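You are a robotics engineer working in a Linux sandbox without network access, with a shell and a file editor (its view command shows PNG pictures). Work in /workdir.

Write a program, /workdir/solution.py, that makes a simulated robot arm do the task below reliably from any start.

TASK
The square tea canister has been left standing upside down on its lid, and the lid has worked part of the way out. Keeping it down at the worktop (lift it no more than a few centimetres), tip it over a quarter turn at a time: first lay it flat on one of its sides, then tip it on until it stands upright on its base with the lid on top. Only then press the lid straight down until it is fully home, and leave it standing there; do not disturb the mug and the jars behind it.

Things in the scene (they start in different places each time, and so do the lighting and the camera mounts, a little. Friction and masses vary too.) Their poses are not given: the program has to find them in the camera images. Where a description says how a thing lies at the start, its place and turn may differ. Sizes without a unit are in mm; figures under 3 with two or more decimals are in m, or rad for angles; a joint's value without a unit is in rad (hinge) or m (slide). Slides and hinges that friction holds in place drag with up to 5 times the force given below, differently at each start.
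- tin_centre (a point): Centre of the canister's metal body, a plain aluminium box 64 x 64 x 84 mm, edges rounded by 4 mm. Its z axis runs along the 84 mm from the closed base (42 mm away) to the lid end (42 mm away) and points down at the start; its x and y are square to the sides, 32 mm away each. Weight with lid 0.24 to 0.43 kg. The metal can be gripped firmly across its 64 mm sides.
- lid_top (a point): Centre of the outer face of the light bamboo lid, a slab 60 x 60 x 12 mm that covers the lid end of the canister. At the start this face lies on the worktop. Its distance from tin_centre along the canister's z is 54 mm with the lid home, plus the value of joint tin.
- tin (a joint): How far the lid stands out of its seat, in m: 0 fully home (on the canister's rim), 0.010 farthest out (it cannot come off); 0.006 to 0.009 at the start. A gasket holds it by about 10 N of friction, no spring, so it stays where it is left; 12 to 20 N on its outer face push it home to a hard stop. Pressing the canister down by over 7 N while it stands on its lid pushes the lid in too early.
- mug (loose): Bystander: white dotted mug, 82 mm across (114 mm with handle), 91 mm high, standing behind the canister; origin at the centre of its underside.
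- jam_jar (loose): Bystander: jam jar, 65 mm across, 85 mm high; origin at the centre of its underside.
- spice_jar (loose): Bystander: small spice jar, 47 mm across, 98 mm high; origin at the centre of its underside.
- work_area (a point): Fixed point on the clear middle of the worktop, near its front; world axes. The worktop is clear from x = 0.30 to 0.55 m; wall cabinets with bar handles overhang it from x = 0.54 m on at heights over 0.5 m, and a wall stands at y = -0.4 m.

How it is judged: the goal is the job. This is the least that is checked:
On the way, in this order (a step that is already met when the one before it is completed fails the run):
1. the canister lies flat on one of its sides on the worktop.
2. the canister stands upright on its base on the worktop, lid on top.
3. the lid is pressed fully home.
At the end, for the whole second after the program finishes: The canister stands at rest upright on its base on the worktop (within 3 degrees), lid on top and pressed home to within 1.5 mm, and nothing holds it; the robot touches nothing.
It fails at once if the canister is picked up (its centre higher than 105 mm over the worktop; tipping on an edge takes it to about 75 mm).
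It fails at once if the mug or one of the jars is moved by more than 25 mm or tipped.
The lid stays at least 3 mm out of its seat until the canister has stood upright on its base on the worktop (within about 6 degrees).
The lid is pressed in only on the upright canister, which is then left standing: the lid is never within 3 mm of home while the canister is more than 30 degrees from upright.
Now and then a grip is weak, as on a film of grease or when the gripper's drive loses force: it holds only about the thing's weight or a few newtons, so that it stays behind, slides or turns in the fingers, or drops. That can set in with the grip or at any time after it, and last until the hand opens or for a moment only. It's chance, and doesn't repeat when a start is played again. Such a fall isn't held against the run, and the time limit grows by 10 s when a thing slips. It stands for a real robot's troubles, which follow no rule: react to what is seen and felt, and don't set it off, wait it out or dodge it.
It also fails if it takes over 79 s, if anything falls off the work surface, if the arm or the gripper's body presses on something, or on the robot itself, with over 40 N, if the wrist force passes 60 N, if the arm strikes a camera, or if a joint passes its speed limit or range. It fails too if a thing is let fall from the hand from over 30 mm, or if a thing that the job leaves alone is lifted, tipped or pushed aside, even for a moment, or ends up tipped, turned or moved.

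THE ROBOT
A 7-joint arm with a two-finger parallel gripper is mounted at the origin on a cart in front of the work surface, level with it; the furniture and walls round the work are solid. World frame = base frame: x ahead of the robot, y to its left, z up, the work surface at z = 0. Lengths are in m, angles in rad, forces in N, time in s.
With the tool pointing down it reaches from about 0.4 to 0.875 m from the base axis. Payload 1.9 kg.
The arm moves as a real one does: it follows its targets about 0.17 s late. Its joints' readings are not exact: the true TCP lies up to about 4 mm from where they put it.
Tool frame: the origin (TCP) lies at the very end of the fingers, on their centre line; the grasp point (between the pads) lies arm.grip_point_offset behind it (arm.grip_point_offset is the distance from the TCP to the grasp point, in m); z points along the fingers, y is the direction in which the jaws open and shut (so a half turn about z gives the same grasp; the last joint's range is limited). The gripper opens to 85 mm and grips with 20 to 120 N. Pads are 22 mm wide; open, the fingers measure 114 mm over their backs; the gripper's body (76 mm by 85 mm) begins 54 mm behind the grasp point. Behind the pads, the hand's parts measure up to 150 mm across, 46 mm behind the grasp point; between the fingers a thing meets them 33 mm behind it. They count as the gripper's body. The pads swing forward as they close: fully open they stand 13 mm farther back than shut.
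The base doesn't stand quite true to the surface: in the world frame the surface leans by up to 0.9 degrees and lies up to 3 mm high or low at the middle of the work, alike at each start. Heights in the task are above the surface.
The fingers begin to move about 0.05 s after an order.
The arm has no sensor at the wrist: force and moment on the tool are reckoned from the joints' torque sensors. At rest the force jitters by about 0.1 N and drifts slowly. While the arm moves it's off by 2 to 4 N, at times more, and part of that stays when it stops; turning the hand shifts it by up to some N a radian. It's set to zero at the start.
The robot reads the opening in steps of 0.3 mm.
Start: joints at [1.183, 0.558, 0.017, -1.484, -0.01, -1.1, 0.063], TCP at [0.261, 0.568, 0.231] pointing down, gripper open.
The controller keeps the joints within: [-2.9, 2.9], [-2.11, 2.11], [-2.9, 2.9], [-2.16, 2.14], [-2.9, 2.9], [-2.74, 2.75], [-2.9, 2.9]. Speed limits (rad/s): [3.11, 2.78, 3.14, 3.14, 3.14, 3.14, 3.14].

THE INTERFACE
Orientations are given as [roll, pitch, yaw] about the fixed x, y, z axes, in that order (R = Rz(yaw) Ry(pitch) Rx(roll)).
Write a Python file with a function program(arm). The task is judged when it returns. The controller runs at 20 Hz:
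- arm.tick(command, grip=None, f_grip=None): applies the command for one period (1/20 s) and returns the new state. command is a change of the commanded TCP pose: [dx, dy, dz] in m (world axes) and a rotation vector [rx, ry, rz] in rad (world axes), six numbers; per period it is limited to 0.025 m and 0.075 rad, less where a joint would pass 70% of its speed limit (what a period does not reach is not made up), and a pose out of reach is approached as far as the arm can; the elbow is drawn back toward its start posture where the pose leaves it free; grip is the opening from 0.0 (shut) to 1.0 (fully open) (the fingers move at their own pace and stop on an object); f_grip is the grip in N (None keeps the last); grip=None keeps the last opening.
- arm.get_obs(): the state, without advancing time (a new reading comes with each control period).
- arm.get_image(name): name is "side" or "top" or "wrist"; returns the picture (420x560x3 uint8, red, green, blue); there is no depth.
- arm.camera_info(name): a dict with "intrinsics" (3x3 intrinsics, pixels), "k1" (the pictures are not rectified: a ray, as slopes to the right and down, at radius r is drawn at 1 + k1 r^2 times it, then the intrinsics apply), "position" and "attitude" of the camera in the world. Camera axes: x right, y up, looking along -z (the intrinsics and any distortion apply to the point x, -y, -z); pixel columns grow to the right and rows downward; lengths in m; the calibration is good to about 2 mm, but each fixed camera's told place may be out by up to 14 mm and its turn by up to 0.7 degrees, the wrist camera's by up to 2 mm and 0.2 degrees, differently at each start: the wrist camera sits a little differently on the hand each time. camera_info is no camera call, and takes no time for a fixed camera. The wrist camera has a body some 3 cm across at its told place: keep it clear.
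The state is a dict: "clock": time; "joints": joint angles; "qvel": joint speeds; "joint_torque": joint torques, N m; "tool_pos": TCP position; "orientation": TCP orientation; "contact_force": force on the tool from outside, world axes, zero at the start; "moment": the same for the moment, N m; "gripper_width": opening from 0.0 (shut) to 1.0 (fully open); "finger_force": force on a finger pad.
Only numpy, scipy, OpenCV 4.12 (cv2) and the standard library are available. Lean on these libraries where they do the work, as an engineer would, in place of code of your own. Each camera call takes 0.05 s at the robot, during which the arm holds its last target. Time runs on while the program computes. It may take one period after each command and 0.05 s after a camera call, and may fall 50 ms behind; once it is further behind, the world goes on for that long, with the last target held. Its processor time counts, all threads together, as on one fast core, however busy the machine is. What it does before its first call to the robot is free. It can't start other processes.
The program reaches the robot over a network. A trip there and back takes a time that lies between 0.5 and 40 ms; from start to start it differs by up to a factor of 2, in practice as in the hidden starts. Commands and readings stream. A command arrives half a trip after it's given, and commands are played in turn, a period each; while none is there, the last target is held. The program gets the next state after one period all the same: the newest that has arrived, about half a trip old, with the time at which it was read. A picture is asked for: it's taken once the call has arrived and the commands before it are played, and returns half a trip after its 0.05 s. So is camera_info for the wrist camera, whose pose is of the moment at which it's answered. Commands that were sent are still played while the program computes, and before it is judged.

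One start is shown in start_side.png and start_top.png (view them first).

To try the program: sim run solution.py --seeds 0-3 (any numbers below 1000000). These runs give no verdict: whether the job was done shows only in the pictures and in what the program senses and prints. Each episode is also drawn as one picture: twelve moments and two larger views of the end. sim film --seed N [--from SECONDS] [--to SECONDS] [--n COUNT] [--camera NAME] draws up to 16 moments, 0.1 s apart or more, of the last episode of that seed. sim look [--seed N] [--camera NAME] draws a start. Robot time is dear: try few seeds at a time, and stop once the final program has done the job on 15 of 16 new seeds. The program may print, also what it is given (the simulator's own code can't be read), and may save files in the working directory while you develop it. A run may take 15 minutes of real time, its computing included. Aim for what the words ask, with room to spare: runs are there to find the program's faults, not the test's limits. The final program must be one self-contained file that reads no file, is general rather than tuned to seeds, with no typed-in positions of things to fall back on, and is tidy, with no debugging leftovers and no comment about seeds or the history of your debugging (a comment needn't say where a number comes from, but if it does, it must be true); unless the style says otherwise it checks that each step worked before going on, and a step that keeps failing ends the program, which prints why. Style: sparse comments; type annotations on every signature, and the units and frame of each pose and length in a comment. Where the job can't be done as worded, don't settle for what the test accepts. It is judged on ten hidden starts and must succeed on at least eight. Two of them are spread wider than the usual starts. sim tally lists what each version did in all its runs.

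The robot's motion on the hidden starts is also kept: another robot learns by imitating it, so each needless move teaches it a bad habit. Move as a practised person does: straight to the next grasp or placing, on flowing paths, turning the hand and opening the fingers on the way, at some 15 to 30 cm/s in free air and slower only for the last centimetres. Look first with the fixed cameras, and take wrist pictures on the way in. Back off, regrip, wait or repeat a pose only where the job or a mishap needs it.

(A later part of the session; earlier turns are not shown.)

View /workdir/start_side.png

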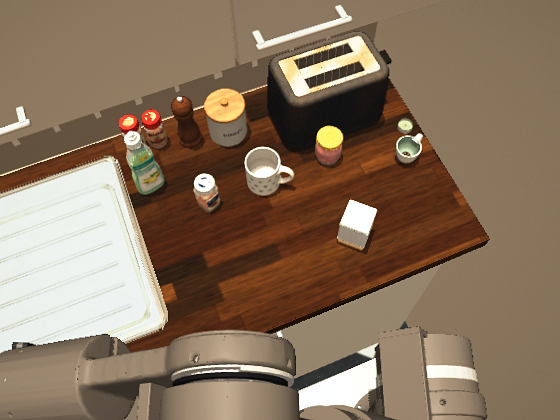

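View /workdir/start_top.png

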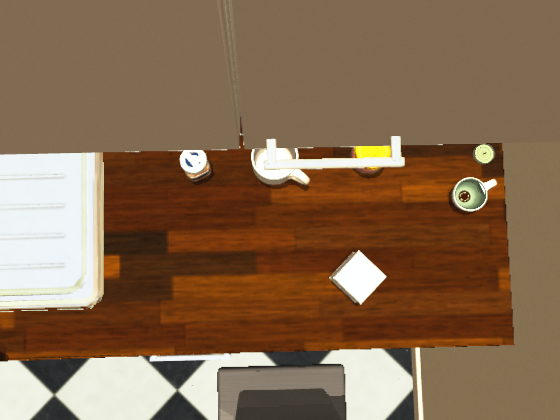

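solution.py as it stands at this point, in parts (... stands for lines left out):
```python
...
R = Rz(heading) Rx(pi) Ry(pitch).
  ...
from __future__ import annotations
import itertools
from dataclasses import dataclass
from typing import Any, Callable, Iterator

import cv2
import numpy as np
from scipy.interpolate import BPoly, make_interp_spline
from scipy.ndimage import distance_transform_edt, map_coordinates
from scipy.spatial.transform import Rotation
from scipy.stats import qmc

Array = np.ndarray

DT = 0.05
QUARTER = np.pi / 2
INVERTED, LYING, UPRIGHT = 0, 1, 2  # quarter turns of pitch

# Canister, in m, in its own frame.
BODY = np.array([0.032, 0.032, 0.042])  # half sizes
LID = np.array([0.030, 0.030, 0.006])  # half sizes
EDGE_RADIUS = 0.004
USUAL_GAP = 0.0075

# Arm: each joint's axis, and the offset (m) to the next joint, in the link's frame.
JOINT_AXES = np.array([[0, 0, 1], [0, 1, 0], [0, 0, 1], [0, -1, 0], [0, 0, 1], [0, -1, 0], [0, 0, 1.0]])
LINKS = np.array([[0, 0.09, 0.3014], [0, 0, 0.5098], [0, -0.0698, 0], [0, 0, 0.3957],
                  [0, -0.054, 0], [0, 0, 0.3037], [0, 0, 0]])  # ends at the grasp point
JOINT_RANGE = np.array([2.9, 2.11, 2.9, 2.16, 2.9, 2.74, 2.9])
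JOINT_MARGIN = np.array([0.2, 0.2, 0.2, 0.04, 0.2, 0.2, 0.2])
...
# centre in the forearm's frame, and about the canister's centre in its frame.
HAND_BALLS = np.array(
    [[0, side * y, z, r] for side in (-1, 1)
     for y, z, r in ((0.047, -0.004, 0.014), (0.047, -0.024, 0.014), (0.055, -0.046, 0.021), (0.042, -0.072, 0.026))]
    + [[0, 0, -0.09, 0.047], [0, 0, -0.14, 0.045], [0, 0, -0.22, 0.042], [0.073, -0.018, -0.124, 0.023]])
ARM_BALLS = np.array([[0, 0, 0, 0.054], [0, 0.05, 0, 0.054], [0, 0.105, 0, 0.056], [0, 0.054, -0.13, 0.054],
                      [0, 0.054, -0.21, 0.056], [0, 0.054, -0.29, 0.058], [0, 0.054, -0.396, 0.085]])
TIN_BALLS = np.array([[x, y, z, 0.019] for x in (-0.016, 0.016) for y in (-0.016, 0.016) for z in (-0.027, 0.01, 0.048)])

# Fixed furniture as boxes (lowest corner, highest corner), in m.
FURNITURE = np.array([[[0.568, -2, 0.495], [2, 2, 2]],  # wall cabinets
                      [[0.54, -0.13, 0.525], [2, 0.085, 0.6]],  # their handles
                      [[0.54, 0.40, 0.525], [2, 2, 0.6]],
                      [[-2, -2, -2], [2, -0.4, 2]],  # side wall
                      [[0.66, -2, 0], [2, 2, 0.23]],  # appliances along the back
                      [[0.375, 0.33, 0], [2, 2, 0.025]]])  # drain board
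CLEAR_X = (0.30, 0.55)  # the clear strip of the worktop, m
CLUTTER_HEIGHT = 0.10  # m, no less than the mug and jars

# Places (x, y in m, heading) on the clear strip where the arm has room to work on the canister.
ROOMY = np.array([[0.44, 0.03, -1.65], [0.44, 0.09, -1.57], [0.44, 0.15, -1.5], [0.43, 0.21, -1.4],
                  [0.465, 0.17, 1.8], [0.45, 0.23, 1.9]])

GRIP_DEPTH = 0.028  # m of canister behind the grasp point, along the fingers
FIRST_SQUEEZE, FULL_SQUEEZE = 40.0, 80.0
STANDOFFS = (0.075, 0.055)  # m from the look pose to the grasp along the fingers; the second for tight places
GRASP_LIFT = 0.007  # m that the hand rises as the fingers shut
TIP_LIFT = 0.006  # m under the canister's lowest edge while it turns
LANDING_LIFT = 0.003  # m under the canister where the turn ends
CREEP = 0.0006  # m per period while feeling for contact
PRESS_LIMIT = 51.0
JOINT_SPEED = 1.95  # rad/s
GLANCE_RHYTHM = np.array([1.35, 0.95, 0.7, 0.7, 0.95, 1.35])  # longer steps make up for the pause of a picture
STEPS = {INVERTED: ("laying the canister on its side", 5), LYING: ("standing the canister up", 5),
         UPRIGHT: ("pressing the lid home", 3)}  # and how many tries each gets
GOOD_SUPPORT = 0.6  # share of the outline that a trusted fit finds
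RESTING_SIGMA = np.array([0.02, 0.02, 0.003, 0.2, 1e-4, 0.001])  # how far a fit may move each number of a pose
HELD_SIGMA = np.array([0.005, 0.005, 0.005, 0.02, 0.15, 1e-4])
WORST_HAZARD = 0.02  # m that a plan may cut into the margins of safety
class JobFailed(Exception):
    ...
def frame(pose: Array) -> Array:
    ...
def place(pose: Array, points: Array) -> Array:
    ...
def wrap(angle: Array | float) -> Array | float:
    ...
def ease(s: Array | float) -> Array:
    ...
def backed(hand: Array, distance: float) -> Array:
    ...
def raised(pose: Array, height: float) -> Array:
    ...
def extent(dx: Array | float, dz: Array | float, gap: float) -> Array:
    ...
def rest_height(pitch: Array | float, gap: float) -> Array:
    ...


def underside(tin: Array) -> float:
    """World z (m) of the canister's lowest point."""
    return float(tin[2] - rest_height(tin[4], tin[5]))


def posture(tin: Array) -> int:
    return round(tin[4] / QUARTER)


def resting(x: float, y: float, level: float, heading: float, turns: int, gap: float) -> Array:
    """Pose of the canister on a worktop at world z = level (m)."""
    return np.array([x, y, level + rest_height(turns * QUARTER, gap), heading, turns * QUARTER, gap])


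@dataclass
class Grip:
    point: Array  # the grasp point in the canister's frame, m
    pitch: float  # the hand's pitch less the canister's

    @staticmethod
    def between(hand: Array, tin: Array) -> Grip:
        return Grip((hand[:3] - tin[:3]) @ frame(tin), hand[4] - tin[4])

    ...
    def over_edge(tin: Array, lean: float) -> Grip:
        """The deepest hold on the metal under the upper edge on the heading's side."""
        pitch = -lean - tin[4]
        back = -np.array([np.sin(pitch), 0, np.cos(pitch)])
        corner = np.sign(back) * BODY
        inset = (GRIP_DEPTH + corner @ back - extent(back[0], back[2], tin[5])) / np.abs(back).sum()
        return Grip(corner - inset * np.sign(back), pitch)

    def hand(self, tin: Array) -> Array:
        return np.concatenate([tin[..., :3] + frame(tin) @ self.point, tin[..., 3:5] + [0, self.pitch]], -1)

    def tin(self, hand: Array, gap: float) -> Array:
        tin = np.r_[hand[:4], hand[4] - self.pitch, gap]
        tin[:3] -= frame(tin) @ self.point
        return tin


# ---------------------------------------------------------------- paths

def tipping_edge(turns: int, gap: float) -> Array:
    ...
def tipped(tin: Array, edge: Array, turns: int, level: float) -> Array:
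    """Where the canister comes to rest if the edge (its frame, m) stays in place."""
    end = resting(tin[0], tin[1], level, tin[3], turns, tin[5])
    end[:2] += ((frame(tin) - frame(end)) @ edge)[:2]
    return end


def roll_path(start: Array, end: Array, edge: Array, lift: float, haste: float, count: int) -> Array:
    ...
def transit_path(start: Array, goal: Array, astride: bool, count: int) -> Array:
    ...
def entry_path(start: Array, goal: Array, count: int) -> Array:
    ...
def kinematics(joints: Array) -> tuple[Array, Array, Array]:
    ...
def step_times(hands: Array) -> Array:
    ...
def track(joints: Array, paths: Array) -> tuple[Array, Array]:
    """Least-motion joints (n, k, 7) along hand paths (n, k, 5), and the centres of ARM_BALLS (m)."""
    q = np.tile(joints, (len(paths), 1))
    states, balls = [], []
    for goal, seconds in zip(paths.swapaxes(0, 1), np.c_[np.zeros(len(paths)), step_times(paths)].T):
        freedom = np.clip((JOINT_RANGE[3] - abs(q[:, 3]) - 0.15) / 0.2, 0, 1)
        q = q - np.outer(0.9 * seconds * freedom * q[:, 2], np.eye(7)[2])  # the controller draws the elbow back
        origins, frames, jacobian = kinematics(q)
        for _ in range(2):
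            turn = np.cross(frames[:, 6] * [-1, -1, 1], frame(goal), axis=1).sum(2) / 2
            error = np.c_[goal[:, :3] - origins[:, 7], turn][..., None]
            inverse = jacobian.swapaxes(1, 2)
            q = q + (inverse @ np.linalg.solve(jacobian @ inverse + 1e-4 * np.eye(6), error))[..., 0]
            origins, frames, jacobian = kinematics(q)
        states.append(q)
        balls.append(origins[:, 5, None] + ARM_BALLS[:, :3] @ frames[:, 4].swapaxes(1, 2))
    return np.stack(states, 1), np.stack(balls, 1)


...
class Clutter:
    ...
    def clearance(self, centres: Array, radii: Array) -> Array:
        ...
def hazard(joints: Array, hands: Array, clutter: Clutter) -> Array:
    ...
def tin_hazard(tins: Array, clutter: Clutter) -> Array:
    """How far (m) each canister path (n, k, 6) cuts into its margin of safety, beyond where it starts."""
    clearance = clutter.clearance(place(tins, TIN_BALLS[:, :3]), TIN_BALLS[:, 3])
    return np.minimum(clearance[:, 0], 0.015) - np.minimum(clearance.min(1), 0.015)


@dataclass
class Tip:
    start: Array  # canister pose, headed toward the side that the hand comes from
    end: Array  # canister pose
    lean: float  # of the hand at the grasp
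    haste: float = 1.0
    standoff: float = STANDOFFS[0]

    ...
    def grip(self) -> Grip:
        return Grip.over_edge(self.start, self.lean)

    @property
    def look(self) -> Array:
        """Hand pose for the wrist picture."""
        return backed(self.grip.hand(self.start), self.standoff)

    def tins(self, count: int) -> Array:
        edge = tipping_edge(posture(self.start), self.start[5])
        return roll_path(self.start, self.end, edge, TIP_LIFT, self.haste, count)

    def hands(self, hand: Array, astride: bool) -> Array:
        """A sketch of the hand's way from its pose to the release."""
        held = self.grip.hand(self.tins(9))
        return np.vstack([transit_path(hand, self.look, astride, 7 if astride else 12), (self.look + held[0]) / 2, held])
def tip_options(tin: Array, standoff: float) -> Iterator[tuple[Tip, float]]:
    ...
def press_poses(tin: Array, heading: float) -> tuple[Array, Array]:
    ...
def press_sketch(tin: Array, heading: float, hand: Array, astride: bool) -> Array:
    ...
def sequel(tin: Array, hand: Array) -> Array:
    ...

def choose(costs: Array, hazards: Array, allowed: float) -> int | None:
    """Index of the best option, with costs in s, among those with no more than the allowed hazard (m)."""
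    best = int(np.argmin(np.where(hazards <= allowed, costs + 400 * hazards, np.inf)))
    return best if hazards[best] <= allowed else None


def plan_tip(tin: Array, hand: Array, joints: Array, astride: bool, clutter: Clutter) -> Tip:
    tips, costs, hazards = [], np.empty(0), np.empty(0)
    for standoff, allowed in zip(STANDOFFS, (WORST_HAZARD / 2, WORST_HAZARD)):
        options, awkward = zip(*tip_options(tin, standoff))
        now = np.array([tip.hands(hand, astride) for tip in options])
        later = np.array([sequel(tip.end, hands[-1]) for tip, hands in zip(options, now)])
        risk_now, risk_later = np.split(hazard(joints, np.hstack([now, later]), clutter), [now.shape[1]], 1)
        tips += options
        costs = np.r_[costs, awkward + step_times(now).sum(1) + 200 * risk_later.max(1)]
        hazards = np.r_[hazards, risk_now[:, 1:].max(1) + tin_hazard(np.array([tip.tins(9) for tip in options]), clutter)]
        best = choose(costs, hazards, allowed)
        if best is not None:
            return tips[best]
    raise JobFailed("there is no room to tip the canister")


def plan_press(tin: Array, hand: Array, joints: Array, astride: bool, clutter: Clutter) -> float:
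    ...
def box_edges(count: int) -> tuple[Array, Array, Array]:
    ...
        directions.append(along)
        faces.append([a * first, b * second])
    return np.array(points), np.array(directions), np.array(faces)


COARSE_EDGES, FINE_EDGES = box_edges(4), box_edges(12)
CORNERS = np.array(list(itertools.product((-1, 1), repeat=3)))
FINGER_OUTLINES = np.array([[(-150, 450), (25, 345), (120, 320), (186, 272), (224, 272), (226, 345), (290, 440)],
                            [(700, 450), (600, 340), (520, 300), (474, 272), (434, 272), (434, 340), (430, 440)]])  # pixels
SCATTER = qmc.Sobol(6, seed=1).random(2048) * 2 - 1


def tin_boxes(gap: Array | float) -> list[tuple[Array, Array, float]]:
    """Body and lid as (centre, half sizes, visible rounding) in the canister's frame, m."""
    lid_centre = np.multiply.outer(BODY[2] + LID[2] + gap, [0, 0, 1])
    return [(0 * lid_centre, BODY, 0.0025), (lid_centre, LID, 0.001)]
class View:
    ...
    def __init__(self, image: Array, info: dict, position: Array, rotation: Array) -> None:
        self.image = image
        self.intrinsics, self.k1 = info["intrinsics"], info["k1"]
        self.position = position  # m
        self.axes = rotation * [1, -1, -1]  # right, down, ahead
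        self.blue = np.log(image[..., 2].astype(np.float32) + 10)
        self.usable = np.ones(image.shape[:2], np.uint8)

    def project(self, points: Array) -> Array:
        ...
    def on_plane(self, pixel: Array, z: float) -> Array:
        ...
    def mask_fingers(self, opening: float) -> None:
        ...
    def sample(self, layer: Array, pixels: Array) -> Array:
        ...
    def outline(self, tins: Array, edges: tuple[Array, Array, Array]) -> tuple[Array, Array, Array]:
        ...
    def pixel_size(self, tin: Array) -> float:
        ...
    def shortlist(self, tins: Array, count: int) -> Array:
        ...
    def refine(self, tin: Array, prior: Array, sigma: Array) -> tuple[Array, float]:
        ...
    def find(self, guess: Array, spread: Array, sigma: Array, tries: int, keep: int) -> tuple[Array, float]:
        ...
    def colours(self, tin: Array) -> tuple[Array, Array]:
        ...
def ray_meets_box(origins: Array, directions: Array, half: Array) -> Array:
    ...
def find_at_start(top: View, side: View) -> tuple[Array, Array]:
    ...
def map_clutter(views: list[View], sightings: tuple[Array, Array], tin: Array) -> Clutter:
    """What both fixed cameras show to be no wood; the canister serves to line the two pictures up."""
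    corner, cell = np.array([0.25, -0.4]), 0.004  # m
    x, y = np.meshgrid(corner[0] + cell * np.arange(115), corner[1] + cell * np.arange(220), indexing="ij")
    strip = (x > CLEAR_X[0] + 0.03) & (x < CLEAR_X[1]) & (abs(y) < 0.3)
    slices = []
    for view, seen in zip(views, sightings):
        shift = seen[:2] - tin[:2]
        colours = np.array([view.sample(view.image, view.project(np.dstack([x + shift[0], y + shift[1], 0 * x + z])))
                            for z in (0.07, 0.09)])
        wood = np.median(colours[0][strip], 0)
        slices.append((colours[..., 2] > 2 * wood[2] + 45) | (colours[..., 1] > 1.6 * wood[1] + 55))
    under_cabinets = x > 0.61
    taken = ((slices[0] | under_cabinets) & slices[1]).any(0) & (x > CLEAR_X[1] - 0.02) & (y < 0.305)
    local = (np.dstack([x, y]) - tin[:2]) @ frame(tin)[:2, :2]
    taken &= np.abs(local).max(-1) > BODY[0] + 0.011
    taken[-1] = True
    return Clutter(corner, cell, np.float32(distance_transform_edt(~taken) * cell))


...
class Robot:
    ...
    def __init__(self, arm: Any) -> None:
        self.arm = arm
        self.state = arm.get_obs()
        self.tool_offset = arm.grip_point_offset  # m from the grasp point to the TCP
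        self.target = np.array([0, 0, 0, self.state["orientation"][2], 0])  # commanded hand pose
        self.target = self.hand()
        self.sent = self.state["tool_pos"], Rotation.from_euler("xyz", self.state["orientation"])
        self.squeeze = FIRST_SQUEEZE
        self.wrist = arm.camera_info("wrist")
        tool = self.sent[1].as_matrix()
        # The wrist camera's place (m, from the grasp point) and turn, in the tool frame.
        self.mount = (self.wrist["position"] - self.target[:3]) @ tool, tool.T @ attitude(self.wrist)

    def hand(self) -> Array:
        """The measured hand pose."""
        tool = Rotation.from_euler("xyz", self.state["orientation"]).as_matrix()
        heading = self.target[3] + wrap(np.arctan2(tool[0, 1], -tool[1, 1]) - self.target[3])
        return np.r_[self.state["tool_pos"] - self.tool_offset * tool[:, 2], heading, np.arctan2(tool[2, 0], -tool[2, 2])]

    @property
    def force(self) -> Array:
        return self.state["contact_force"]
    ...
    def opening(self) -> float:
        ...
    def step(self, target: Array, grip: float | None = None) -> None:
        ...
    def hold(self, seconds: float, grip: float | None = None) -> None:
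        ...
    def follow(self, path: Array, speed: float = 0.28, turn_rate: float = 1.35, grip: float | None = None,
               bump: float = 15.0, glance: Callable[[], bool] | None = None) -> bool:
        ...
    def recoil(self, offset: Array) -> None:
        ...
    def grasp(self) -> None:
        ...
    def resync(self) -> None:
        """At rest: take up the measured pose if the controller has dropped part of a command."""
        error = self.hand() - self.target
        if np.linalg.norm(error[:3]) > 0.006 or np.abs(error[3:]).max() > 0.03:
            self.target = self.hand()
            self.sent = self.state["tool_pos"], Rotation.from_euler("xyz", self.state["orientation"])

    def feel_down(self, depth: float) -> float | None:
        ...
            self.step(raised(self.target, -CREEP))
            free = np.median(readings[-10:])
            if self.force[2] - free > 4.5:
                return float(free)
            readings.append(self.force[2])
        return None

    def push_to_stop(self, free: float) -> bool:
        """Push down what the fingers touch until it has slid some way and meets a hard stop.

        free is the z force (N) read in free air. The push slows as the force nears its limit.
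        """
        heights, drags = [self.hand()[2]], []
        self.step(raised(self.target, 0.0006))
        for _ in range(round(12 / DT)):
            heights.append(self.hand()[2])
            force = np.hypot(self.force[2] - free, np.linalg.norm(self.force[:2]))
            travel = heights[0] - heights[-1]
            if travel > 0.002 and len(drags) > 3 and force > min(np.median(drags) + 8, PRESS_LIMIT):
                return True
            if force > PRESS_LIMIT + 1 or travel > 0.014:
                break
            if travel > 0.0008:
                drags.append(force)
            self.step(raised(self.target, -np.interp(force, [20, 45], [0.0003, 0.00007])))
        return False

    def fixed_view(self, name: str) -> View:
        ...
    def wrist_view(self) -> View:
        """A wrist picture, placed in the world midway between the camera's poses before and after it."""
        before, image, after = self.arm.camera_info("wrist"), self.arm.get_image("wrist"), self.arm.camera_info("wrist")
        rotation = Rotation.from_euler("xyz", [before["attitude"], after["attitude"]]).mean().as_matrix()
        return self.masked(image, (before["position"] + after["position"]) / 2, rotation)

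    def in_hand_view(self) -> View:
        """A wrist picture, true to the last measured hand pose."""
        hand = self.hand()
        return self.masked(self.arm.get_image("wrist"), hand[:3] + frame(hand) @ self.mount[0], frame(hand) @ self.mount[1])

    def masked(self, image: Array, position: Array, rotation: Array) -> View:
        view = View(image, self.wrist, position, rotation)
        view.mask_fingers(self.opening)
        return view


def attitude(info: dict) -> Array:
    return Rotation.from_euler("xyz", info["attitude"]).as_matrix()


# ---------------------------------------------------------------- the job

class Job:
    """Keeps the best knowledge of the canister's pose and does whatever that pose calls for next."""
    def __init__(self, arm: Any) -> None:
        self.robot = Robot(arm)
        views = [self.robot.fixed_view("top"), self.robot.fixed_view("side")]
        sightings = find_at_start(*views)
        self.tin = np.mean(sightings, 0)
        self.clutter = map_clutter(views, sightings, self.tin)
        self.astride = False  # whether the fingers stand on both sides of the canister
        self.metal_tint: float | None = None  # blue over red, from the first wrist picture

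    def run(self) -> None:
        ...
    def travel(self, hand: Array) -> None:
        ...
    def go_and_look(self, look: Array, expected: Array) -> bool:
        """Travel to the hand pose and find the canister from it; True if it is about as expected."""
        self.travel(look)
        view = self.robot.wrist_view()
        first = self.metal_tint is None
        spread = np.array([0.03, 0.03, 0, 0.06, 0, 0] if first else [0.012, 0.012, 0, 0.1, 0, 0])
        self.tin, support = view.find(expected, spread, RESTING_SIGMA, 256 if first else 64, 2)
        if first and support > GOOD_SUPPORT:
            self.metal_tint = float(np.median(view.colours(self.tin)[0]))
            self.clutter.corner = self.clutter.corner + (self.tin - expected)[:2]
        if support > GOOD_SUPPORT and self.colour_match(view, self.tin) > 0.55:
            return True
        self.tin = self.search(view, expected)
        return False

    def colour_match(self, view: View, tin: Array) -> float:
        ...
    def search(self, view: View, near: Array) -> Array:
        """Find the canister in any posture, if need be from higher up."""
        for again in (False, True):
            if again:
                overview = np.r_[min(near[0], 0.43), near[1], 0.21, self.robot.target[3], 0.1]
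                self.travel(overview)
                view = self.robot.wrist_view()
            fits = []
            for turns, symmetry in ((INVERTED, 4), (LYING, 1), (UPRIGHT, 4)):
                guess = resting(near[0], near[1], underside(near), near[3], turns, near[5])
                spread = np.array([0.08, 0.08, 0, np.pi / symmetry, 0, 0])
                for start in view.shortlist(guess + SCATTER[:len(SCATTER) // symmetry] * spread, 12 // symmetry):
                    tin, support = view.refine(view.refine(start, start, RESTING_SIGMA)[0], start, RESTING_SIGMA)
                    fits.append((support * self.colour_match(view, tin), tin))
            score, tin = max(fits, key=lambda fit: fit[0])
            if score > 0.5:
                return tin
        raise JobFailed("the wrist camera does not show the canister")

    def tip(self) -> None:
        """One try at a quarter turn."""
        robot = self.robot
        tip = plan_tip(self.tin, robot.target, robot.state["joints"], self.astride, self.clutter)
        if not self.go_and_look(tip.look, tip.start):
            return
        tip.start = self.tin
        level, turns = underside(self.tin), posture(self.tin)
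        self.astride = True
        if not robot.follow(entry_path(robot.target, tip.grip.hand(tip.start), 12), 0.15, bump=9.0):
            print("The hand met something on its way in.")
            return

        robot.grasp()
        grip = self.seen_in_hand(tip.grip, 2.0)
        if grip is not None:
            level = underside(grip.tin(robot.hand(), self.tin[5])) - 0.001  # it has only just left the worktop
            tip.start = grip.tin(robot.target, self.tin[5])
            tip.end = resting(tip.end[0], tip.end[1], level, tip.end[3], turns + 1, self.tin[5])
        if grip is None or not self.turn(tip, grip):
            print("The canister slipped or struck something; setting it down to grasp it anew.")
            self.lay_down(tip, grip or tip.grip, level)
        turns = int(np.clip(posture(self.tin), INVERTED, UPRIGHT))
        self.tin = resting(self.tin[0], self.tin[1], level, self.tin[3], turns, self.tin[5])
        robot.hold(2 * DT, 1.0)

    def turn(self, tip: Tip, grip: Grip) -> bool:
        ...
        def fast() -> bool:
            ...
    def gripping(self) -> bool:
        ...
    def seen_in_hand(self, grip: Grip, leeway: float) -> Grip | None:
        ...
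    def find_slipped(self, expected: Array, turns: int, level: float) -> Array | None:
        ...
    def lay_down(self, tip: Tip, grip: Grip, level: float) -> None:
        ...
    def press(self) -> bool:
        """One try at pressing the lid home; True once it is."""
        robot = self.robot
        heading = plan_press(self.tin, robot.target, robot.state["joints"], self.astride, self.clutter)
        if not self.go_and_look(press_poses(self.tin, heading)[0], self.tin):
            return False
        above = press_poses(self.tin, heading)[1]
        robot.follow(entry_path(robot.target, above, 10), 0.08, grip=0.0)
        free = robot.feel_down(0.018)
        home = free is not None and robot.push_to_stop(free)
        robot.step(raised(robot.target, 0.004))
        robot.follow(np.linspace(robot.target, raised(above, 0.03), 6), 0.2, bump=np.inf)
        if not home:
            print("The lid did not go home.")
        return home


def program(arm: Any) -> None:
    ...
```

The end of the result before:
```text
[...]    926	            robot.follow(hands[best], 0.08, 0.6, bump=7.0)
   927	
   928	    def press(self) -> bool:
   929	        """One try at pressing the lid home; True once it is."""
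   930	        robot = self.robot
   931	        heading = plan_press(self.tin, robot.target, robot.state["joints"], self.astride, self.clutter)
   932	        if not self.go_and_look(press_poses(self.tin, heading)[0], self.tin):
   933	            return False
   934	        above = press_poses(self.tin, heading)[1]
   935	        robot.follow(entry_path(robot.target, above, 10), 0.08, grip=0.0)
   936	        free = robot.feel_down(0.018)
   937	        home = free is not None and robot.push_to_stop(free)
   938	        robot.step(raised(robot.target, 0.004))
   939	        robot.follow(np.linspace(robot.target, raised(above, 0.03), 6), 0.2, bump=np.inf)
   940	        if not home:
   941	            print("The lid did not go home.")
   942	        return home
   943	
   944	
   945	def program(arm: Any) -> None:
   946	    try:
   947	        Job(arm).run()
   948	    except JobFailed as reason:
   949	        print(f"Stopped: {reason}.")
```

```bash
cd /workdir; python3 - <<'E'
s=open('solution.py').read()
def rep(a,b):
    global s
    assert a in s,a
    s=s.replace(a,b)
rep("distance_transform_edt, map_coordinates","distance_transform_edt")
rep("DT = 0.05\n","DT = 0.05  # s per period\n")
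rep("USUAL_GAP = 0.0075","USUAL_GAP = 0.0075  # middle of the range that the lid stands out at the start")
rep("FULL_SQUEEZE = 40.0, 80.0","FULL_SQUEEZE = 40.0, 80.0  # N")
rep("PRESS_LIMIT = 51.0","PRESS_LIMIT = 51.0  # N")
rep("""TIN_BALLS = np.array([[x, y, z, 0.019] for x in (-0.016, 0.016) for y in (-0.016, 0.016) for z in (-0.027, 0.01, 0.048)])""","""TIN_BALLS = np.array(list(itertools.product((-0.016, 0.016), (-0.016, 0.016), (-0.027, 0.01, 0.048), [0.019])))""")
rep('''            inverse = jacobian.swapaxes(1, 2)
            q = q + (inverse @ np.linalg.solve(jacobian @ inverse +''','''            transposed = jacobian.swapaxes(1, 2)
            q = q + (transposed @ np.linalg.solve(jacobian @ transposed +''')
rep('''def posture(tin: Array) -> int:
''','''def posture(tin: Array) -> int:
    """The nearest of INVERTED, LYING and UPRIGHT to the canister pose."""
''')
rep('''    def between(hand: Array, tin: Array) -> Grip:
''','''    def between(hand: Array, tin: Array) -> Grip:
        """The hold that a hand pose has on a canister pose."""
''')
rep('''    def hand(self, tin: Array) -> Array:
''','''    def hand(self, tin: Array) -> Array:
        """Hand poses that hold the canister poses."""
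''')
rep('''    def tin(self, hand: Array, gap: float) -> Array:
''','''    def tin(self, hand: Array, gap: float) -> Array:
        """The pose of the canister held by the hand pose, with its lid the gap (m) out."""
''')
rep('"""Where the canister comes to rest if the edge (its frame, m) stays in place."""','"""The canister\'s pose at rest on a worktop at world z = level (m) if the edge (its frame, m) stays put."""')
rep('''    def tins(self, count: int) -> Array:
''','''    def tins(self, count: int) -> Array:
        """Canister poses through the turn."""
''')
rep("    standoff: float = STANDOFFS[0]\n","    standoff: float = STANDOFFS[0]  # m\n")
rep("lean: float  # of the hand at the grasp","lean: float  # of the hand at the grasp, rad")
rep('''clutter: Clutter) -> Tip:
''','''clutter: Clutter) -> Tip:
    """The best next quarter turn from these canister and hand poses, judged with the rest of the job in view."""
''')
rep("        hazards = np.r_[hazards, risk_now[:, 1:].max(1) + tin_hazard(np.array([tip.tins(9) for tip in options]), clutter)]\n","        tins = np.array([tip.tins(9) for tip in options])\n        hazards = np.r_[hazards, risk_now[:, 1:].max(1) + tin_hazard(tins, clutter)]\n")
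rep('''FINGER_OUTLINES = np.array([[(-150, 450), (25, 345), (120, 320), (186, 272), (224, 272), (226, 345), (290, 440)],
                            [(700, 450), (600, 340), (520, 300), (474, 272), (434, 272), (434, 340), (430, 440)]])  # pixels
''','''# The open fingers in the wrist picture, in pixels.
FINGER_OUTLINES = np.array([[(-150, 450), (25, 345), (120, 320), (186, 272), (224, 272), (226, 345), (290, 440)],
                            [(700, 450), (600, 340), (520, 300), (474, 272), (434, 272), (434, 340), (430, 440)]])
''')
rep("self.position = position  # m","self.position = position  # world, m")
rep('''        return np.r_[self.state["tool_pos"] - self.tool_offset * tool[:, 2], heading, np.arctan2(tool[2, 0], -tool[2, 2])]
''','''        pitch = np.arctan2(tool[2, 0], -tool[2, 2])
        return np.r_[self.state["tool_pos"] - self.tool_offset * tool[:, 2], heading, pitch]
''')
rep('''        self.sent = self.state["tool_pos"], Rotation.from_euler("xyz", self.state["orientation"])
        self.squeeze''','''        self.sent = self.tcp()  # the TCP pose that the commands so far add up to
        self.squeeze''')
rep('''            self.sent = self.state["tool_pos"], Rotation.from_euler("xyz", self.state["orientation"])
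''','''            self.sent = self.tcp()
''')
rep('''    def hand(self) -> Array:
        """The measured hand pose."""
        tool = Rotation.from_euler("xyz", self.state["orientation"]).as_matrix()
''','''    def tcp(self) -> tuple[Array, Rotation]:
        """The measured position (world, m) and turn of the TCP."""
        return self.state["tool_pos"], Rotation.from_euler("xyz", self.state["orientation"])

    def hand(self) -> Array:
        """The measured hand pose."""
        tool = self.tcp()[1].as_matrix()
''')
rep('''        before, image, after = self.arm.camera_info("wrist"), self.arm.get_image("wrist"), self.arm.camera_info("wrist")
''','''        before = self.arm.camera_info("wrist")
        image = self.arm.get_image("wrist")
        after = self.arm.camera_info("wrist")
''')
rep('''        return self.masked(self.arm.get_image("wrist"), hand[:3] + frame(hand) @ self.mount[0], frame(hand) @ self.mount[1])
''','''        tool = frame(hand)
        return self.masked(self.arm.get_image("wrist"), hand[:3] + tool @ self.mount[0], tool @ self.mount[1])
''')
rep('''rotation: Array) -> View:
''','''rotation: Array) -> View:
        """The wrist picture taken from the position (world, m), without the gripper."""
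''')
rep("def push_to_stop(self, free: float) -> bool:","def push_to_stop(self, free: float) -> float | None:")
rep("The push slows as the force nears its limit.\n","The push slows as the force nears its limit.\n        Returns the way slid (m), or None if no such stop was met.\n")
rep('''PRESS_LIMIT):
                return True''','''PRESS_LIMIT):
                return travel''')
rep('''0.00007])))
        return False''','''0.00007])))
        return None''')
rep("        home = free is not None and robot.push_to_stop(free)\n","        slid = None if free is None else robot.push_to_stop(free)\n")
rep('''        if not home:
            print("The lid did not go home.")
        return home
''','''        print("The lid did not go home." if slid is None else f"Done: the lid slid {1000 * slid:.1f} mm to its stop.")
        return slid is not None
''')
rep('''        self.tin = self.search(view, expected)
''','''        print("The canister is not where it was expected.")
        self.tin = self.search(view, expected)
        self.astride = posture(self.tin) != posture(expected)
''')
rep("self.astride = False  # whether the fingers stand on both sides of the canister","self.astride = False  # whether the fingers may stand on both sides of the canister")
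rep('"""Find the canister in any posture, if need be from higher up."""','"""The canister\'s pose, in any posture near the given one, if need be seen from higher up."""')
rep('print("The canister slipped or struck something; setting it down to grasp it anew.")','print("The canister slipped or struck something; setting it down.")')
rep('''def attitude(info: dict) -> Array:
''','''def attitude(info: dict) -> Array:
    """A camera's rotation matrix in the world."""
''')
open('solution.py','w').write(s)
E
awk 'length>120{print FILENAME": "FNR}' solution.py; python3 -m pyflakes solution.py 2>&1 | head; sed -n 272,640p solution.py
```

```text
solution.py: 336
        balls.append(origins[:, 5, None] + ARM_BALLS[:, :3] @ frames[:, 4].swapaxes(1, 2))
    return np.stack(states, 1), np.stack(balls, 1)


@dataclass
class Clutter:
    """Level distance (m) to the things behind the canister, on a grid."""
    corner: Array  # world x, y of the first cell, m
    cell: float  # m
    distance: Array

    def clearance(self, centres: Array, radii: Array) -> Array:
        """Least distance (m) from each set of balls to the clutter and the furniture."""
        x, y, z = np.moveaxis(centres.astype(np.float32), -1, 0)
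        rows = np.clip((x - self.corner[0]) / self.cell + 0.5, 0, self.distance.shape[0] - 1).astype(int)
        columns = np.clip((y - self.corner[1]) / self.cell + 0.5, 0, self.distance.shape[1] - 1).astype(int)
        squared = self.distance[rows, columns] ** 2 + np.maximum(z - CLUTTER_HEIGHT, 0) ** 2
        for low, high in FURNITURE.astype(np.float32):
            squared = np.minimum(squared, sum((v - np.clip(v, a, b)) ** 2 for v, a, b in zip((x, y, z), low, high)))
        return (np.sqrt(squared) - radii).min(-1)


def hazard(joints: Array, hands: Array, clutter: Clutter) -> Array:
    """How far (m) each pose of the hand paths (n, k, 5) cuts into the margins of safety."""
    states, arm = track(joints, hands)
    hand = place(hands, HAND_BALLS[:, :3])
    return np.maximum([0.028 - clutter.clearance(arm, ARM_BALLS[:, 3]),
                       0.028 - (arm[..., 2] - ARM_BALLS[:, 3]).min(-1),
                       0.016 - clutter.clearance(hand, HAND_BALLS[:, 3]),
                       0.016 - (hand[..., 2] - HAND_BALLS[:, 3]).min(-1),
                       0.15 * (np.abs(states) - JOINT_RANGE + JOINT_MARGIN).max(-1)], 0).sum(0)


def tin_hazard(tins: Array, clutter: Clutter) -> Array:
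    """How far (m) each canister path (n, k, 6) cuts into its margin of safety, beyond where it starts."""
    clearance = clutter.clearance(place(tins, TIN_BALLS[:, :3]), TIN_BALLS[:, 3])
    return np.minimum(clearance[:, 0], 0.015) - np.minimum(clearance.min(1), 0.015)


@dataclass
class Tip:
    start: Array  # canister pose, headed toward the side that the hand comes from
    end: Array  # canister pose
    lean: float  # of the hand at the grasp, rad
    haste: float = 1.0
    standoff: float = STANDOFFS[0]  # m

    @property
    def grip(self) -> Grip:
        return Grip.over_edge(self.start, self.lean)

    @property
    def look(self) -> Array:
        """Hand pose for the wrist picture."""
        return backed(self.grip.hand(self.start), self.standoff)

    def tins(self, count: int) -> Array:
        """Canister poses through the turn."""
        edge = tipping_edge(posture(self.start), self.start[5])
        return roll_path(self.start, self.end, edge, TIP_LIFT, self.haste, count)

    def hands(self, hand: Array, astride: bool) -> Array:
        """A sketch of the hand's way from its pose to the release."""
        held = self.grip.hand(self.tins(9))
        return np.vstack([transit_path(hand, self.look, astride, 7 if astride else 12), (self.look + held[0]) / 2, held])


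def tip_options(tin: Array, standoff: float) -> Iterator[tuple[Tip, float]]:
    """Ways to tip the canister a quarter turn, each with how awkward it is (in s)."""
    turns, level = posture(tin), underside(tin)
    sides, leans = (range(-4, 5), (0.7, 0.5, 0.3)) if turns == INVERTED else ((-4, 0, 4), (0.45, 0.3, 0.58))
    for side in sides:
        start = tin + [0, 0, 0, side * QUARTER, 0, 0]
        if not -2.9 < start[3] < 3.3:
            continue
        natural = tipped(start, tipping_edge(turns, tin[5]), turns + 1, level)
        places = [spot for spot in ROOMY if abs(spot[2] - start[3]) < 1.9]
        if turns == LYING:
            places += [(start + share * (natural - start))[[0, 1, 3]] for share in (0, 0.5, 1)]
        for (x, y, heading), lean, haste in itertools.product(places, leans, (1.0, 2.5)):
            end = resting(x, y, level, heading, turns + 1, tin[5])
            awkward = 5 * np.linalg.norm(end[:2] - natural[:2]) + abs(heading - start[3]) + 3 * abs(lean - leans[0])
            yield Tip(start, end, lean, haste, standoff), awkward + 0.2 * haste


def press_poses(tin: Array, heading: float) -> tuple[Array, Array]:
    """Hand poses for the look at the upright canister, and with the shut fingers just over its lid."""
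    top = tin[2] + BODY[2] + 2 * LID[2] + tin[5]
    above = np.array([tin[0], tin[1], top + 0.0255, heading, 0])
    return backed(above + [0, 0, 0.009, 0, 0.15], 0.02), above


def press_sketch(tin: Array, heading: float, hand: Array, astride: bool) -> Array:
    """A sketch of the hand's way from its pose to the end of the press."""
    look, above = press_poses(tin, heading)
    return np.vstack([transit_path(hand, look, astride, 7), raised(above, -0.02)])


def sequel(tin: Array, hand: Array) -> Array:
    """A sketch of the hand's way through the rest of the job, once it has let go of the canister."""
    if posture(tin) == UPRIGHT:
        return press_sketch(tin, hand[3], hand, True)
    upright = resting(tin[0], tin[1], underside(tin), tin[3], UPRIGHT, tin[5])
    hands = Tip(tin, upright, 0.45).hands(hand, True)
    return np.vstack([hands, sequel(upright, hands[-1])])


def choose(costs: Array, hazards: Array, allowed: float) -> int | None:
    """Index of the best option, with costs in s, among those with no more than the allowed hazard (m)."""
    best = int(np.argmin(np.where(hazards <= allowed, costs + 400 * hazards, np.inf)))
    return best if hazards[best] <= allowed else None


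def plan_tip(tin: Array, hand: Array, joints: Array, astride: bool, clutter: Clutter) -> Tip:
    """The best next quarter turn from these canister and hand poses, judged with the rest of the job in view."""
    tips, costs, hazards = [], np.empty(0), np.empty(0)
    for standoff, allowed in zip(STANDOFFS, (WORST_HAZARD / 2, WORST_HAZARD)):
        options, awkward = zip(*tip_options(tin, standoff))
        now = np.array([tip.hands(hand, astride) for tip in options])
        later = np.array([sequel(tip.end, hands[-1]) for tip, hands in zip(options, now)])
        risk_now, risk_later = np.split(hazard(joints, np.hstack([now, later]), clutter), [now.shape[1]], 1)
        tips += options
        costs = np.r_[costs, awkward + step_times(now).sum(1) + 200 * risk_later.max(1)]
        tins = np.array([tip.tins(9) for tip in options])
        hazards = np.r_[hazards, risk_now[:, 1:].max(1) + tin_hazard(tins, clutter)]
        best = choose(costs, hazards, allowed)
        if best is not None:
            return tips[best]
    raise JobFailed("there is no room to tip the canister")


def plan_press(tin: Array, hand: Array, joints: Array, astride: bool, clutter: Clutter) -> float:
    """The hand's heading for the press."""
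    headings = hand[3] + np.array([0, -0.7, 0.7])
    hands = np.array([press_sketch(tin, heading, hand, astride) for heading in headings])
    best = choose(abs(headings - hand[3]) * 4, hazard(joints, hands, clutter)[:, 1:].max(1), WORST_HAZARD)
    if best is None:
        raise JobFailed("there is no room to press the lid")
    return headings[best]


# ---------------------------------------------------------------- vision

def box_edges(count: int) -> tuple[Array, Array, Array]:
    """Points along the 12 edges of the cube [-1, 1]^3, their directions, and their two faces' normals."""
    points, directions, faces = [], [], []
    for axis, a, b in itertools.product(range(3), (-1, 1), (-1, 1)):
        along, first, second = np.roll(np.eye(3), -axis, 0)
        points.append(a * first + b * second + np.linspace(-0.8, 0.8, count)[:, None] * along)
        directions.append(along)
        faces.append([a * first, b * second])
    return np.array(points), np.array(directions), np.array(faces)


COARSE_EDGES, FINE_EDGES = box_edges(4), box_edges(12)
CORNERS = np.array(list(itertools.product((-1, 1), repeat=3)))
# The open fingers in the wrist picture, in pixels.
FINGER_OUTLINES = np.array([[(-150, 450), (25, 345), (120, 320), (186, 272), (224, 272), (226, 345), (290, 440)],
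                            [(700, 450), (600, 340), (520, 300), (474, 272), (434, 272), (434, 340), (430, 440)]])
SCATTER = qmc.Sobol(6, seed=1).random(2048) * 2 - 1


def tin_boxes(gap: Array | float) -> list[tuple[Array, Array, float]]:
    """Body and lid as (centre, half sizes, visible rounding) in the canister's frame, m."""
    lid_centre = np.multiply.outer(BODY[2] + LID[2] + gap, [0, 0, 1])
    return [(0 * lid_centre, BODY, 0.0025), (lid_centre, LID, 0.001)]


class View:
    """A picture and its camera. The canister shows as a step up in blue from the wood."""

    def __init__(self, image: Array, info: dict, position: Array, rotation: Array) -> None:
        self.image = image
        self.intrinsics, self.k1 = info["intrinsics"], info["k1"]
        self.position = position  # world, m
        self.axes = rotation * [1, -1, -1]  # right, down, ahead
        self.blue = np.log(image[..., 2].astype(np.float32) + 10)
        self.usable = np.ones(image.shape[:2], np.uint8)

    def project(self, points: Array) -> Array:
        """Pixels (column, row) of world points in m."""
        local = (points - self.position) @ self.axes
        slope = local[..., :2] / np.maximum(local[..., 2:], 0.01)
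        squared = np.minimum(slope[..., :1] ** 2 + slope[..., 1:] ** 2, 1.5)
        return slope * (1 + self.k1 * squared) * self.intrinsics[0, 0] + self.intrinsics[:2, 2]

    def on_plane(self, pixel: Array, z: float) -> Array:
        """World point (m) seen at the pixel, at the height z (m)."""
        slope = cv2.undistortPoints(np.float32([[pixel]]), self.intrinsics, np.array([self.k1, 0, 0, 0]))
        ray = self.axes @ np.r_[slope.ravel(), 1]
        return self.position + ray * (z - self.position[2]) / ray[2]

    def mask_fingers(self, opening: float) -> None:
        """Leave out the wrist picture's pixels of the gripper, whose pads stand the opening (m) apart."""
        shut = 1 - opening / 0.085
        for finger, travel in zip(FINGER_OUTLINES, ([108, -25], [-108, -25])):
            cv2.fillPoly(self.usable, [np.int32(finger + shut * np.array(travel))], 0)
        self.usable[380:] = 0

    def sample(self, layer: Array, pixels: Array) -> Array:
        flat = pixels.astype(np.float32).reshape(len(pixels), -1, 2)
        return cv2.remap(layer, flat, None, cv2.INTER_LINEAR).reshape(pixels.shape[:-1] + layer.shape[2:])

    def outline(self, tins: Array, edges: tuple[Array, Array, Array]) -> tuple[Array, Array, Array]:
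        """For canister poses (n, 6): pixels along its edges, outward normals, and which are on the outline."""
        points, directions, faces = edges
        rotation = frame(tins)
        eye = ((self.position - tins[:, :3])[:, None] @ rotation)[:, 0]
        boxes = tin_boxes(tins[:, 5])
        parts = []
        for index, (centre, half, radius) in enumerate(boxes):
            inner = centre[:, None, None] + points * (half - radius)
            sight = eye[:, None] - inner.mean(2)
            facing = np.einsum("nek,efk->nef", sight, faces) > 0
            outward = np.cross(sight, directions)
            outward *= (np.sign((outward * faces.sum(1)).sum(-1)) / np.linalg.norm(outward, axis=-1))[..., None]
            local = inner + radius * outward[:, :, None]
            other_centre, other_half, _ = boxes[1 - index]
            shown = ~ray_meets_box(eye - other_centre, local - eye[:, None, None], other_half)
            if index == 0:
                shown |= (eye[:, 2] < BODY[2])[:, None, None]
            shown &= (facing[..., 0] != facing[..., 1])[..., None]
            world = tins[:, None, :3] + local.reshape(len(tins), -1, 3) @ rotation.swapaxes(1, 2)
            pixels = self.project(world).reshape(*local.shape[:-1], 2)
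            along = pixels[:, :, -1] - pixels[:, :, 0]
            normal = along[..., ::-1] * [1, -1] / (np.linalg.norm(along, axis=-1, keepdims=True) + 1e-9)
            middle = self.project(tins[:, :3] + (rotation @ centre[..., None])[..., 0])
            normal *= np.sign((normal * (pixels[:, :, 0] - middle[:, None])).sum(-1, keepdims=True))
            parts.append((pixels, np.broadcast_to(normal[:, :, None], pixels.shape), shown))
        pixels, normals, shown = (np.concatenate(part, 1) for part in zip(*parts))
        pixels, normals = pixels.reshape(len(tins), -1, 2), normals.reshape(len(tins), -1, 2)
        return pixels, normals, shown.reshape(len(tins), -1) & (self.sample(self.usable, pixels) > 0)

    def pixel_size(self, tin: Array) -> float:
        """Width (m) of a pixel at the canister."""
        return np.linalg.norm(tin[:3] - self.position) / self.intrinsics[0, 0]

    def shortlist(self, tins: Array, count: int) -> Array:
        """The poses whose outlines lie best on the blurred edges of the picture."""
        blur = max(1.5, 0.003 / self.pixel_size(tins[0]))
        fall = -np.dstack([cv2.Sobel(self.blue, -1, 1, 0), cv2.Sobel(self.blue, -1, 0, 1)])
        fall = cv2.GaussianBlur(fall * self.usable[..., None], (0, 0), blur)
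        pixels, normals, shown = self.outline(tins, COARSE_EDGES)
        strength = np.sqrt(np.maximum((self.sample(fall, pixels) * normals).sum(-1), 0))
        return tins[np.argsort(-(strength * shown).sum(1) / (shown.sum(1) + 8))[:count]]

    def refine(self, tin: Array, prior: Array, sigma: Array) -> tuple[Array, float]:
        """Snap the outline to the edges; returns the pose and the share of the outline that was found."""
        size = self.pixel_size(tin)
        smooth = cv2.GaussianBlur(self.blue, (0, 0), 0.9)
        nudges = np.vstack([np.zeros(6), 0.01 * np.diag(sigma)])
        for reach in (0.008, 0.006, 0.004, 0.003, 0.002, 0.002):
            pixels, normals, shown = self.outline(tin + nudges, FINE_EDGES)
            if shown[0].sum() < 12:
                return tin, 0.0
            pixels, normals = pixels[:, shown[0]], normals[0, shown[0]]
            span = max(3.0, reach / size)
            offsets = np.arange(-span - 1, span + 1.01, 0.25)
            probes = pixels[0][:, None] + offsets[:, None] * normals[:, None]
            profile = self.sample(smooth, probes)
            fall = profile[:, :-8] - profile[:, 8:]
            fall = np.maximum(fall, -0.6 * fall * (profile[:, -1:] > profile[:, :1] + 0.15))  # against a pale ground
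            fall *= self.sample(self.usable, probes)[:, 4:-4]
            miss, found = offsets[4:-4][fall.argmax(1)], fall.max(1) > 0.16
            slopes = ((pixels[1:] - pixels[0]) * normals).sum(-1).T / 0.01
            step = np.zeros(6)
            for _ in range(4):
                weight = found / (1 + ((miss - slopes @ step) / (span / 3)) ** 2) / 2
                step = np.linalg.lstsq(np.vstack([slopes * weight[:, None], np.eye(6)]),
                                       np.r_[miss * weight, (prior - tin) / sigma], rcond=None)[0]
            tin = tin + step * sigma
        return tin, float(np.mean(found & (np.abs(miss - slopes @ step) < max(1.5, 0.0012 / size))))

    def find(self, guess: Array, spread: Array, sigma: Array, tries: int, keep: int) -> tuple[Array, float]:
        """Best fit within the spread of the guess; sigma is how far each number may yield to the edges."""
        starts = self.shortlist(guess + np.vstack([np.zeros(6), SCATTER[:tries] * spread]), keep)
        return max((self.refine(start, start, sigma) for start in starts), key=lambda fit: fit[1])

    def colours(self, tin: Array) -> tuple[Array, Array]:
        """Blue over red for the pixels of the metal, and for those of the lid."""
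        mask = np.zeros_like(self.usable)
        lid_in_front = ((self.position - tin[:3]) @ frame(tin))[2] > BODY[2]
        boxes = list(enumerate(tin_boxes(tin[5]), 1))
        for label, (centre, half, _) in boxes if lid_in_front else boxes[::-1]:
            pixels = self.project(place(tin, centre + CORNERS * (half - 0.001)))
            cv2.fillConvexPoly(mask, cv2.convexHull(np.int32(pixels.round())), label)
        red, blue = self.image[..., 0] + 1.0, self.image[..., 2] + 1.0
        tint = blue / red / (1 + 0.22 * np.clip((red - 215) / 30, 0, 1))  # overexposure bleaches colours
        return tint[mask * self.usable == 1], tint[mask * self.usable == 2]


def ray_meets_box(origins: Array, directions: Array, half: Array) -> Array:
    """Whether lines from origins (n, 3) along directions (n, a, b, 3) cross the centred box, m."""
    origins = origins[:, None, None]
    meets = True
    for j, k in ((0, 1), (1, 2), (2, 0)):
        dj, dk = directions[..., j], directions[..., k]
        meets = meets & (abs(origins[..., j] * dk - origins[..., k] * dj) < half[j] * abs(dk) + half[k] * abs(dj))
    return meets


def find_at_start(top: View, side: View) -> tuple[Array, Array]:
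    """The upside-down canister's pose as the top camera and the side camera each have it."""
    sigma = np.array([0.02, 0.02, 1e-4, 0.3, 1e-4, 1e-4])
    bright = np.uint8(top.image[..., 2] > 0.6 * np.percentile(top.image[..., 2], 99.5))
    cores = np.uint8(cv2.distanceTransform(bright, cv2.DIST_L2, 3) > 13)
    _, _, stats, centres = cv2.connectedComponentsWithStats(cores)
    fits = []
    for area, centre in zip(stats[1:, cv2.CC_STAT_AREA], centres[1:]):
        x, y, _ = top.on_plane(centre, 0.10)
        if area < 900 and CLEAR_X[0] < x < CLEAR_X[1] + 0.04:
            guess = resting(x, y, 0, 0, INVERTED, USUAL_GAP)
            fits.append(top.find(guess, np.array([0.006, 0.006, 0, 0.8, 0, 0]), sigma, 64, 2))
    above, support = max(fits, key=lambda fit: fit[1], default=(None, 0))
    if support < 0.6:
        raise JobFailed("the top camera does not show the canister")
    aslant, support = side.find(above, np.array([0.045, 0.045, 0, 0, 0, 0]), sigma * [1, 1, 1, 0.1, 1, 1], 256, 2)
    return above, aslant if support > 0.5 else above


def map_clutter(views: list[View], sightings: tuple[Array, Array], tin: Array) -> Clutter:
    """What both fixed cameras show to be no wood; the canister serves to line the two pictures up."""
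    corner, cell = np.array([0.25, -0.4]), 0.004  # m
    x, y = np.meshgrid(corner[0] + cell * np.arange(115), corner[1] + cell * np.arange(220), indexing="ij")
    strip = (x > CLEAR_X[0] + 0.03) & (x < CLEAR_X[1]) & (abs(y) < 0.3)
    slices = []
    for view, seen in zip(views, sightings):
        shift = seen[:2] - tin[:2]
        colours = np.array([view.sample(view.image, view.project(np.dstack([x + shift[0], y + shift[1], 0 * x + z])))
                            for z in (0.07, 0.09)])
        wood = np.median(colours[0][strip], 0)
        slices.append((colours[..., 2] > 2 * wood[2] + 45) | (colours[..., 1] > 1.6 * wood[1] + 55))
    under_cabinets = x > 0.61
    taken = ((slices[0] | under_cabinets) & slices[1]).any(0) & (x > CLEAR_X[1] - 0.02) & (y < 0.305)
    local = (np.dstack([x, y]) - tin[:2]) @ frame(tin)[:2, :2]
    taken &= np.abs(local).max(-1) > BODY[0] + 0.011
    taken[-1] = True
    return Clutter(corner, cell, np.float32(distance_transform_edt(~taken) * cell))


# ---------------------------------------------------------------- the robot

class Robot:
    """Smooth motion of the hand, and its senses."""

    def __init__(self, arm: Any) -> None:
        self.arm = arm
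        self.state = arm.get_obs()
        self.tool_offset = arm.grip_point_offset  # m from the grasp point to the TCP
        self.target = np.array([0, 0, 0, self.state["orientation"][2], 0])  # commanded hand pose
        self.target = self.hand()
        self.sent = self.tcp()  # the TCP pose that the commands so far add up to
        self.squeeze = FIRST_SQUEEZE
        self.wrist = arm.camera_info("wrist")
        tool = self.sent[1].as_matrix()
        # The wrist camera's place (m, from the grasp point) and turn, in the tool frame.
        self.mount = (self.wrist["position"] - self.target[:3]) @ tool, tool.T @ attitude(self.wrist)

    def tcp(self) -> tuple[Array, Rotation]:
        """The measured position (world, m) and turn of the TCP."""
        return self.state["tool_pos"], Rotation.from_euler("xyz", self.state["orientation"])

    def hand(self) -> Array:
        """The measured hand pose."""
        tool = self.tcp()[1].as_matrix()
        heading = self.target[3] + wrap(np.arctan2(tool[0, 1], -tool[1, 1]) - self.target[3])
        pitch = np.arctan2(tool[2, 0], -tool[2, 2])
        return np.r_[self.state["tool_pos"] - self.tool_offset * tool[:, 2], heading, pitch]
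```

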